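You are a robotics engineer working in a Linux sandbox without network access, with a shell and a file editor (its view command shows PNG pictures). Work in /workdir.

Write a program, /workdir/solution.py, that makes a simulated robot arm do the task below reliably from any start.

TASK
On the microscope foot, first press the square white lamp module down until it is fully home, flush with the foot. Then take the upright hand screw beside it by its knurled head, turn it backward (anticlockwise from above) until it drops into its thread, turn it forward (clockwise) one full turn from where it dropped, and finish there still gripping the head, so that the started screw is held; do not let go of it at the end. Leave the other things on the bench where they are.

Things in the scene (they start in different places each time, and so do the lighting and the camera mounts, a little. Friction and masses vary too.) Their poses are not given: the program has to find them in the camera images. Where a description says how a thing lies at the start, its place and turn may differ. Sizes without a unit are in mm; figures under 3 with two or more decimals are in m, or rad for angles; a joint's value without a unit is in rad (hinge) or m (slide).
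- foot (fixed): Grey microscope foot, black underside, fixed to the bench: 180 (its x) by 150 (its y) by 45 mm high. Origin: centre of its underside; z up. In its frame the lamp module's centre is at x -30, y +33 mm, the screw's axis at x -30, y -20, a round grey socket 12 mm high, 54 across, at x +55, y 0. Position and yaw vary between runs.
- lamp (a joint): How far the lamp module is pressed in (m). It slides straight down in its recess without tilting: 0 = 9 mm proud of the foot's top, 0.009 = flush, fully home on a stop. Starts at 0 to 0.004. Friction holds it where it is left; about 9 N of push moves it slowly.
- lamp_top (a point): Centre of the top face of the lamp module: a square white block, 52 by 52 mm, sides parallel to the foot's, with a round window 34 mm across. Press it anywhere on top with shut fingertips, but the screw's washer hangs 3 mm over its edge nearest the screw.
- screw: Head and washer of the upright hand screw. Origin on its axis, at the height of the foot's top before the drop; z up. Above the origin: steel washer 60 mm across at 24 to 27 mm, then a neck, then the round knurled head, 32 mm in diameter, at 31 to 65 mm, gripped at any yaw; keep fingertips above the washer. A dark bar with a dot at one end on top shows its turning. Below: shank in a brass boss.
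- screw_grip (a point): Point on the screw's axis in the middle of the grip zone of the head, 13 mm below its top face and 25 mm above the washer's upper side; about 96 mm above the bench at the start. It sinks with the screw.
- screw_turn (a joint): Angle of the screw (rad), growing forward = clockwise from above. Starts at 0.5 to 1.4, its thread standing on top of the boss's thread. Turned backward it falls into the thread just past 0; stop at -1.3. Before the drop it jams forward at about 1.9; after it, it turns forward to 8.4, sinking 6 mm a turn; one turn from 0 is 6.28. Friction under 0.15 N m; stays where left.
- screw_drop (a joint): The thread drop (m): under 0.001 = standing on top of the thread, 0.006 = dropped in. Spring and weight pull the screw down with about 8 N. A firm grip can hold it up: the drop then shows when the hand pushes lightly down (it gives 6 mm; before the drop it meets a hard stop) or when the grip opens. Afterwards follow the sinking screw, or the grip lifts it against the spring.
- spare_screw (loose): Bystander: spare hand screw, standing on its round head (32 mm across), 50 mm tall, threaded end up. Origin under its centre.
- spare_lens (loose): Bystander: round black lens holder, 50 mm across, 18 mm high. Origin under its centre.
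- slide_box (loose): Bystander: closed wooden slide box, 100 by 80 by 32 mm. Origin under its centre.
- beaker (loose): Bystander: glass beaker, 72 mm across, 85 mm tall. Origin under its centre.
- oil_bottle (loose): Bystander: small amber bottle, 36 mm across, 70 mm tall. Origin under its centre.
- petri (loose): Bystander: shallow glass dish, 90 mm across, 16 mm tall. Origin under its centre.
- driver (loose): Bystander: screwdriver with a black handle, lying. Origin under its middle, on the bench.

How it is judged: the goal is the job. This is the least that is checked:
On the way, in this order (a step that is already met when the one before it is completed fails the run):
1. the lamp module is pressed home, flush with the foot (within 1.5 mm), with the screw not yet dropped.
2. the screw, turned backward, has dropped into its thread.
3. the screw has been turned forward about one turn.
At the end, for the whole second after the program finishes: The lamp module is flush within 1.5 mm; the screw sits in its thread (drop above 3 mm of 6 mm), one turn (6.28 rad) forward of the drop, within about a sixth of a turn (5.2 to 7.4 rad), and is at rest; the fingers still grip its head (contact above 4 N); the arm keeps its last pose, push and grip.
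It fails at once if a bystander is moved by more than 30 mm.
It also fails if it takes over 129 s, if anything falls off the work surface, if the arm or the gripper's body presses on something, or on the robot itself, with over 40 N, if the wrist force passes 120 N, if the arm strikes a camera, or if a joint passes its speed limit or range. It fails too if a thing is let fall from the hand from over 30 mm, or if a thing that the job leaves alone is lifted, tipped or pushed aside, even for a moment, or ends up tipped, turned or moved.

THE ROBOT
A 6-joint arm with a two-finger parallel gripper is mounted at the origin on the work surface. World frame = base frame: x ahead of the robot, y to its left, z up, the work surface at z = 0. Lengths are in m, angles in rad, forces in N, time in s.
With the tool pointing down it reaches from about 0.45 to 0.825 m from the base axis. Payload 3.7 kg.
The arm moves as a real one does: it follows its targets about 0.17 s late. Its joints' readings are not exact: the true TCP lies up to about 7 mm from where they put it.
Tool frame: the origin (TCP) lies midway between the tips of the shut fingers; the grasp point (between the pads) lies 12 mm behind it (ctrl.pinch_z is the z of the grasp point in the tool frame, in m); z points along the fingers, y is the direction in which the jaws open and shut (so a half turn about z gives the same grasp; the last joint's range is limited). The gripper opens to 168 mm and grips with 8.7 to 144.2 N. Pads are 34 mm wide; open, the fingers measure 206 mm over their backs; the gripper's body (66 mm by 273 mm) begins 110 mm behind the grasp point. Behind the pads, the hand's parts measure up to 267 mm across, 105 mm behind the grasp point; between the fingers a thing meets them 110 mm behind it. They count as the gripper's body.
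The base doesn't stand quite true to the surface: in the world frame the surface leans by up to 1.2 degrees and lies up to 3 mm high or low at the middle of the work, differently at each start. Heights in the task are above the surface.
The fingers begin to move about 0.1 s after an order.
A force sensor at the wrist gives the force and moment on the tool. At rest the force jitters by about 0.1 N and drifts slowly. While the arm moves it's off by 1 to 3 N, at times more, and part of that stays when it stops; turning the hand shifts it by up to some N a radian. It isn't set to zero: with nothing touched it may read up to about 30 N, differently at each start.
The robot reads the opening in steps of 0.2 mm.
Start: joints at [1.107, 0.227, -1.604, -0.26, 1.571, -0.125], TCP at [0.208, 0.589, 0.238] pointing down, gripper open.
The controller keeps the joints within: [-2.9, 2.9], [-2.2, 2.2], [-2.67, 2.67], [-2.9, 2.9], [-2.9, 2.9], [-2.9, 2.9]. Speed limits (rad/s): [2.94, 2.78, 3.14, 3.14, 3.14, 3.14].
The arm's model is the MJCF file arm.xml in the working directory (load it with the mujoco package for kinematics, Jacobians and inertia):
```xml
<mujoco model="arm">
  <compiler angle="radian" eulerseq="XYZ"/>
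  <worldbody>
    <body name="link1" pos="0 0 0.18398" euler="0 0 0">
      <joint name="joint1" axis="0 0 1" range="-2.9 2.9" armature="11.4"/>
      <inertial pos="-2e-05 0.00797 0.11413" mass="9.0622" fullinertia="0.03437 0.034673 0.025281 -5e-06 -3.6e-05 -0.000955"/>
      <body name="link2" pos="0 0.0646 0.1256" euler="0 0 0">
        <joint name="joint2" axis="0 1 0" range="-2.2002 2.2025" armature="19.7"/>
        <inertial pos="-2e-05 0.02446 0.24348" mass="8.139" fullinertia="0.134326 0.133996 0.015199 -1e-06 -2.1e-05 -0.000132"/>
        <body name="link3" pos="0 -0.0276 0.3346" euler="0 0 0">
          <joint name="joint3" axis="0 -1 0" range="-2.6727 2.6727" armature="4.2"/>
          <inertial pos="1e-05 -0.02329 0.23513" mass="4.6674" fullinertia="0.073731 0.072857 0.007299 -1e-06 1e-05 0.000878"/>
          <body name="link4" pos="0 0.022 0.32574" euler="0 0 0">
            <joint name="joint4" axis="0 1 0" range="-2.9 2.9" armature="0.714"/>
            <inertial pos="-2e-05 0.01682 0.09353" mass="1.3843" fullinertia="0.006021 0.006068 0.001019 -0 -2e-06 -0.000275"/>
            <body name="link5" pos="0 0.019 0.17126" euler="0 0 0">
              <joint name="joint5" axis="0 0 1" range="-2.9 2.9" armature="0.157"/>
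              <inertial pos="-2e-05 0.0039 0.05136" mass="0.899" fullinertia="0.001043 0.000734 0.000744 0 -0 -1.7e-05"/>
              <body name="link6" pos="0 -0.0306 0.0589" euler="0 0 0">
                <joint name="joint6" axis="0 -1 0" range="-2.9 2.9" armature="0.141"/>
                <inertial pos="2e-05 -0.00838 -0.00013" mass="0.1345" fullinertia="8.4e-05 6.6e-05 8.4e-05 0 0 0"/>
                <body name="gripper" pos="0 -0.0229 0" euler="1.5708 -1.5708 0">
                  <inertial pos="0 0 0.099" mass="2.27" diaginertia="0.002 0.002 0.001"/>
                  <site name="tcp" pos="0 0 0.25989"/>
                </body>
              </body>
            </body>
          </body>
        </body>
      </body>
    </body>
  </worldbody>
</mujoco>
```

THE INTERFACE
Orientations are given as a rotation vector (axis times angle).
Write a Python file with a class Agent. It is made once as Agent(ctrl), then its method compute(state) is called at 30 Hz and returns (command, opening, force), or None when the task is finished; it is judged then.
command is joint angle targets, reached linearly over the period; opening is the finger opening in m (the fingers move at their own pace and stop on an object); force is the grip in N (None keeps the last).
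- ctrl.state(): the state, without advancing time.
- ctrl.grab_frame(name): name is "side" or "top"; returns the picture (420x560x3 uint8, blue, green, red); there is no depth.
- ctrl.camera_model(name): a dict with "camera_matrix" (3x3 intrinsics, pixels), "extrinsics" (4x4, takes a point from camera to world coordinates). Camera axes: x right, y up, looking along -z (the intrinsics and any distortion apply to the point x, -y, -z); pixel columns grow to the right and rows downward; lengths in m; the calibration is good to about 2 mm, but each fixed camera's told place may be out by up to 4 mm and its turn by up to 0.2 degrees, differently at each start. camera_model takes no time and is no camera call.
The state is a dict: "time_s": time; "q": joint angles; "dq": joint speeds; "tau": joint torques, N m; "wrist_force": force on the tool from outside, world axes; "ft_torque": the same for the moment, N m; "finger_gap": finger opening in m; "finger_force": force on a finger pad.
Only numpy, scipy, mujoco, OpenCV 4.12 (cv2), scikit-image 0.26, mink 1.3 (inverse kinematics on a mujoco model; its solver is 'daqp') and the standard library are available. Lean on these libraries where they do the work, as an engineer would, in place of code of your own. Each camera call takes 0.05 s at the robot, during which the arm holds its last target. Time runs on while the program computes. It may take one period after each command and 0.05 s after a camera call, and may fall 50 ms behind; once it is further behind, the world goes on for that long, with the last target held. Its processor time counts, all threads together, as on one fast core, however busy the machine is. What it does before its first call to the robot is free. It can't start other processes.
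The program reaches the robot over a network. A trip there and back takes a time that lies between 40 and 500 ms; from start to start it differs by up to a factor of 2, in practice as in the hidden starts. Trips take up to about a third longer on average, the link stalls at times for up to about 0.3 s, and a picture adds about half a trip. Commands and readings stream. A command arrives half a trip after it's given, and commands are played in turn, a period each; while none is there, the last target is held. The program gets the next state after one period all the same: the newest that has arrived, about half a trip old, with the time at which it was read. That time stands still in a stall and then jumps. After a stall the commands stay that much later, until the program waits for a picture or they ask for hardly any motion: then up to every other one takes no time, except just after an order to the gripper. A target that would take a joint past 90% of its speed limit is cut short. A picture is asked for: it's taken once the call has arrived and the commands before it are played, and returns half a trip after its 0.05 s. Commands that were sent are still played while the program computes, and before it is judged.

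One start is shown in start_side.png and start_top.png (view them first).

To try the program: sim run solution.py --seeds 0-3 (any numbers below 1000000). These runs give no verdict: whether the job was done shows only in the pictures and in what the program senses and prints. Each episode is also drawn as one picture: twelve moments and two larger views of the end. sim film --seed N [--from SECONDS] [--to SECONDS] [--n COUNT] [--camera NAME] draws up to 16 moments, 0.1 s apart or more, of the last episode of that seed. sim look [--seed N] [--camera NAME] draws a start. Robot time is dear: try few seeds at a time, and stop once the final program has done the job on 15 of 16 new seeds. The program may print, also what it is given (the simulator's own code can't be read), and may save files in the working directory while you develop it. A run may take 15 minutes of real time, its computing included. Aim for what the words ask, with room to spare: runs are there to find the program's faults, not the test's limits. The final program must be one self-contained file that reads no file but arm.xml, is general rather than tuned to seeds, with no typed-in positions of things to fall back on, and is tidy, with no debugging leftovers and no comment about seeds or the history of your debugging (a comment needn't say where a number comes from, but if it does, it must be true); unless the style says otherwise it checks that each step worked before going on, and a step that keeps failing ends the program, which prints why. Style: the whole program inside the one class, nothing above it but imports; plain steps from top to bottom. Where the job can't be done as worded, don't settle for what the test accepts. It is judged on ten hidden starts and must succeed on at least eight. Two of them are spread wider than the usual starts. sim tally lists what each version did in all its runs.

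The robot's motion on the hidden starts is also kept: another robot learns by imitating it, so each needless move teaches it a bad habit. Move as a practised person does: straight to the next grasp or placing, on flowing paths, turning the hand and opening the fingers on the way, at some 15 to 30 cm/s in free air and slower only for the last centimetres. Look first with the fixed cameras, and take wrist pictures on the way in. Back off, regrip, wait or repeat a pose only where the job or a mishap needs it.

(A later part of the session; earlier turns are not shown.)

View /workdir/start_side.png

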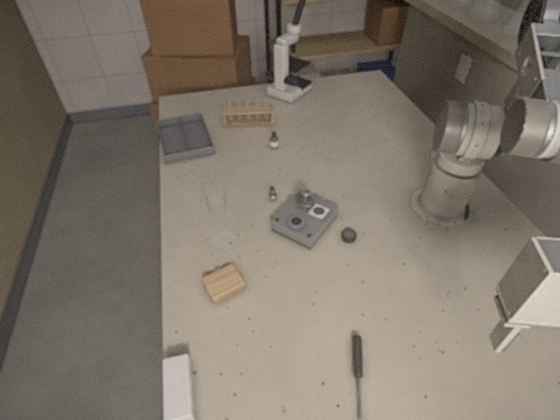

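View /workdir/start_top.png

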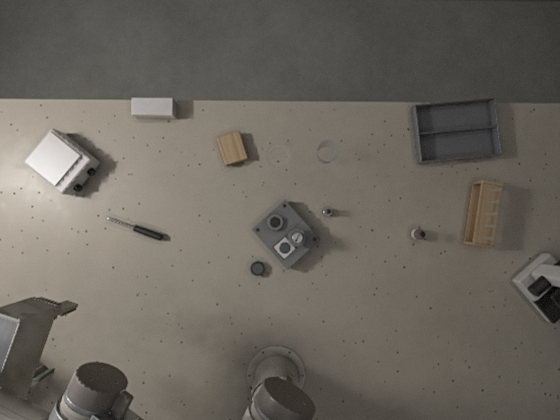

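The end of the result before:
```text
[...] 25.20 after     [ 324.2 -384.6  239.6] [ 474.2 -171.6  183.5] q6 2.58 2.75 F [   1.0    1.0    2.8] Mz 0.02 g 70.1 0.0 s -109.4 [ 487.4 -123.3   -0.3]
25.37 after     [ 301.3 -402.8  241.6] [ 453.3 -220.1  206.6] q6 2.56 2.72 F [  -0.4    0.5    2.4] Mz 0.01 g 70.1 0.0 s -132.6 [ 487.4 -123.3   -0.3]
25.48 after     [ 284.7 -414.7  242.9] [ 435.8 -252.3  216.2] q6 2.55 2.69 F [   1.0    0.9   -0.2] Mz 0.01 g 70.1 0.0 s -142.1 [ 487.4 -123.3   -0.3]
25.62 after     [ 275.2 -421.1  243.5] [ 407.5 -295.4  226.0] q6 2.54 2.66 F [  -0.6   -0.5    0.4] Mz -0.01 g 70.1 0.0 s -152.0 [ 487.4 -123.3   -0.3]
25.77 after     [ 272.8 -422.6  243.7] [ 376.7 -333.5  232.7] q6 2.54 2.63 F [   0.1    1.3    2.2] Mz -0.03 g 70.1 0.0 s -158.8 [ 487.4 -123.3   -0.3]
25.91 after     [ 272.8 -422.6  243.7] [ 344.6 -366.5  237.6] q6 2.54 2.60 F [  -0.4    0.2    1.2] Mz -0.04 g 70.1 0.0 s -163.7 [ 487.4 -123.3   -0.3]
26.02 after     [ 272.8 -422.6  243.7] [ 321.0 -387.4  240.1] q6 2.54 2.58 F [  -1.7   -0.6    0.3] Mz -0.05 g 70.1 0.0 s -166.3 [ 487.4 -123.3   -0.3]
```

View /workdir/pics/film_19_0.png

View /workdir/logs/0.528_-0.113.png

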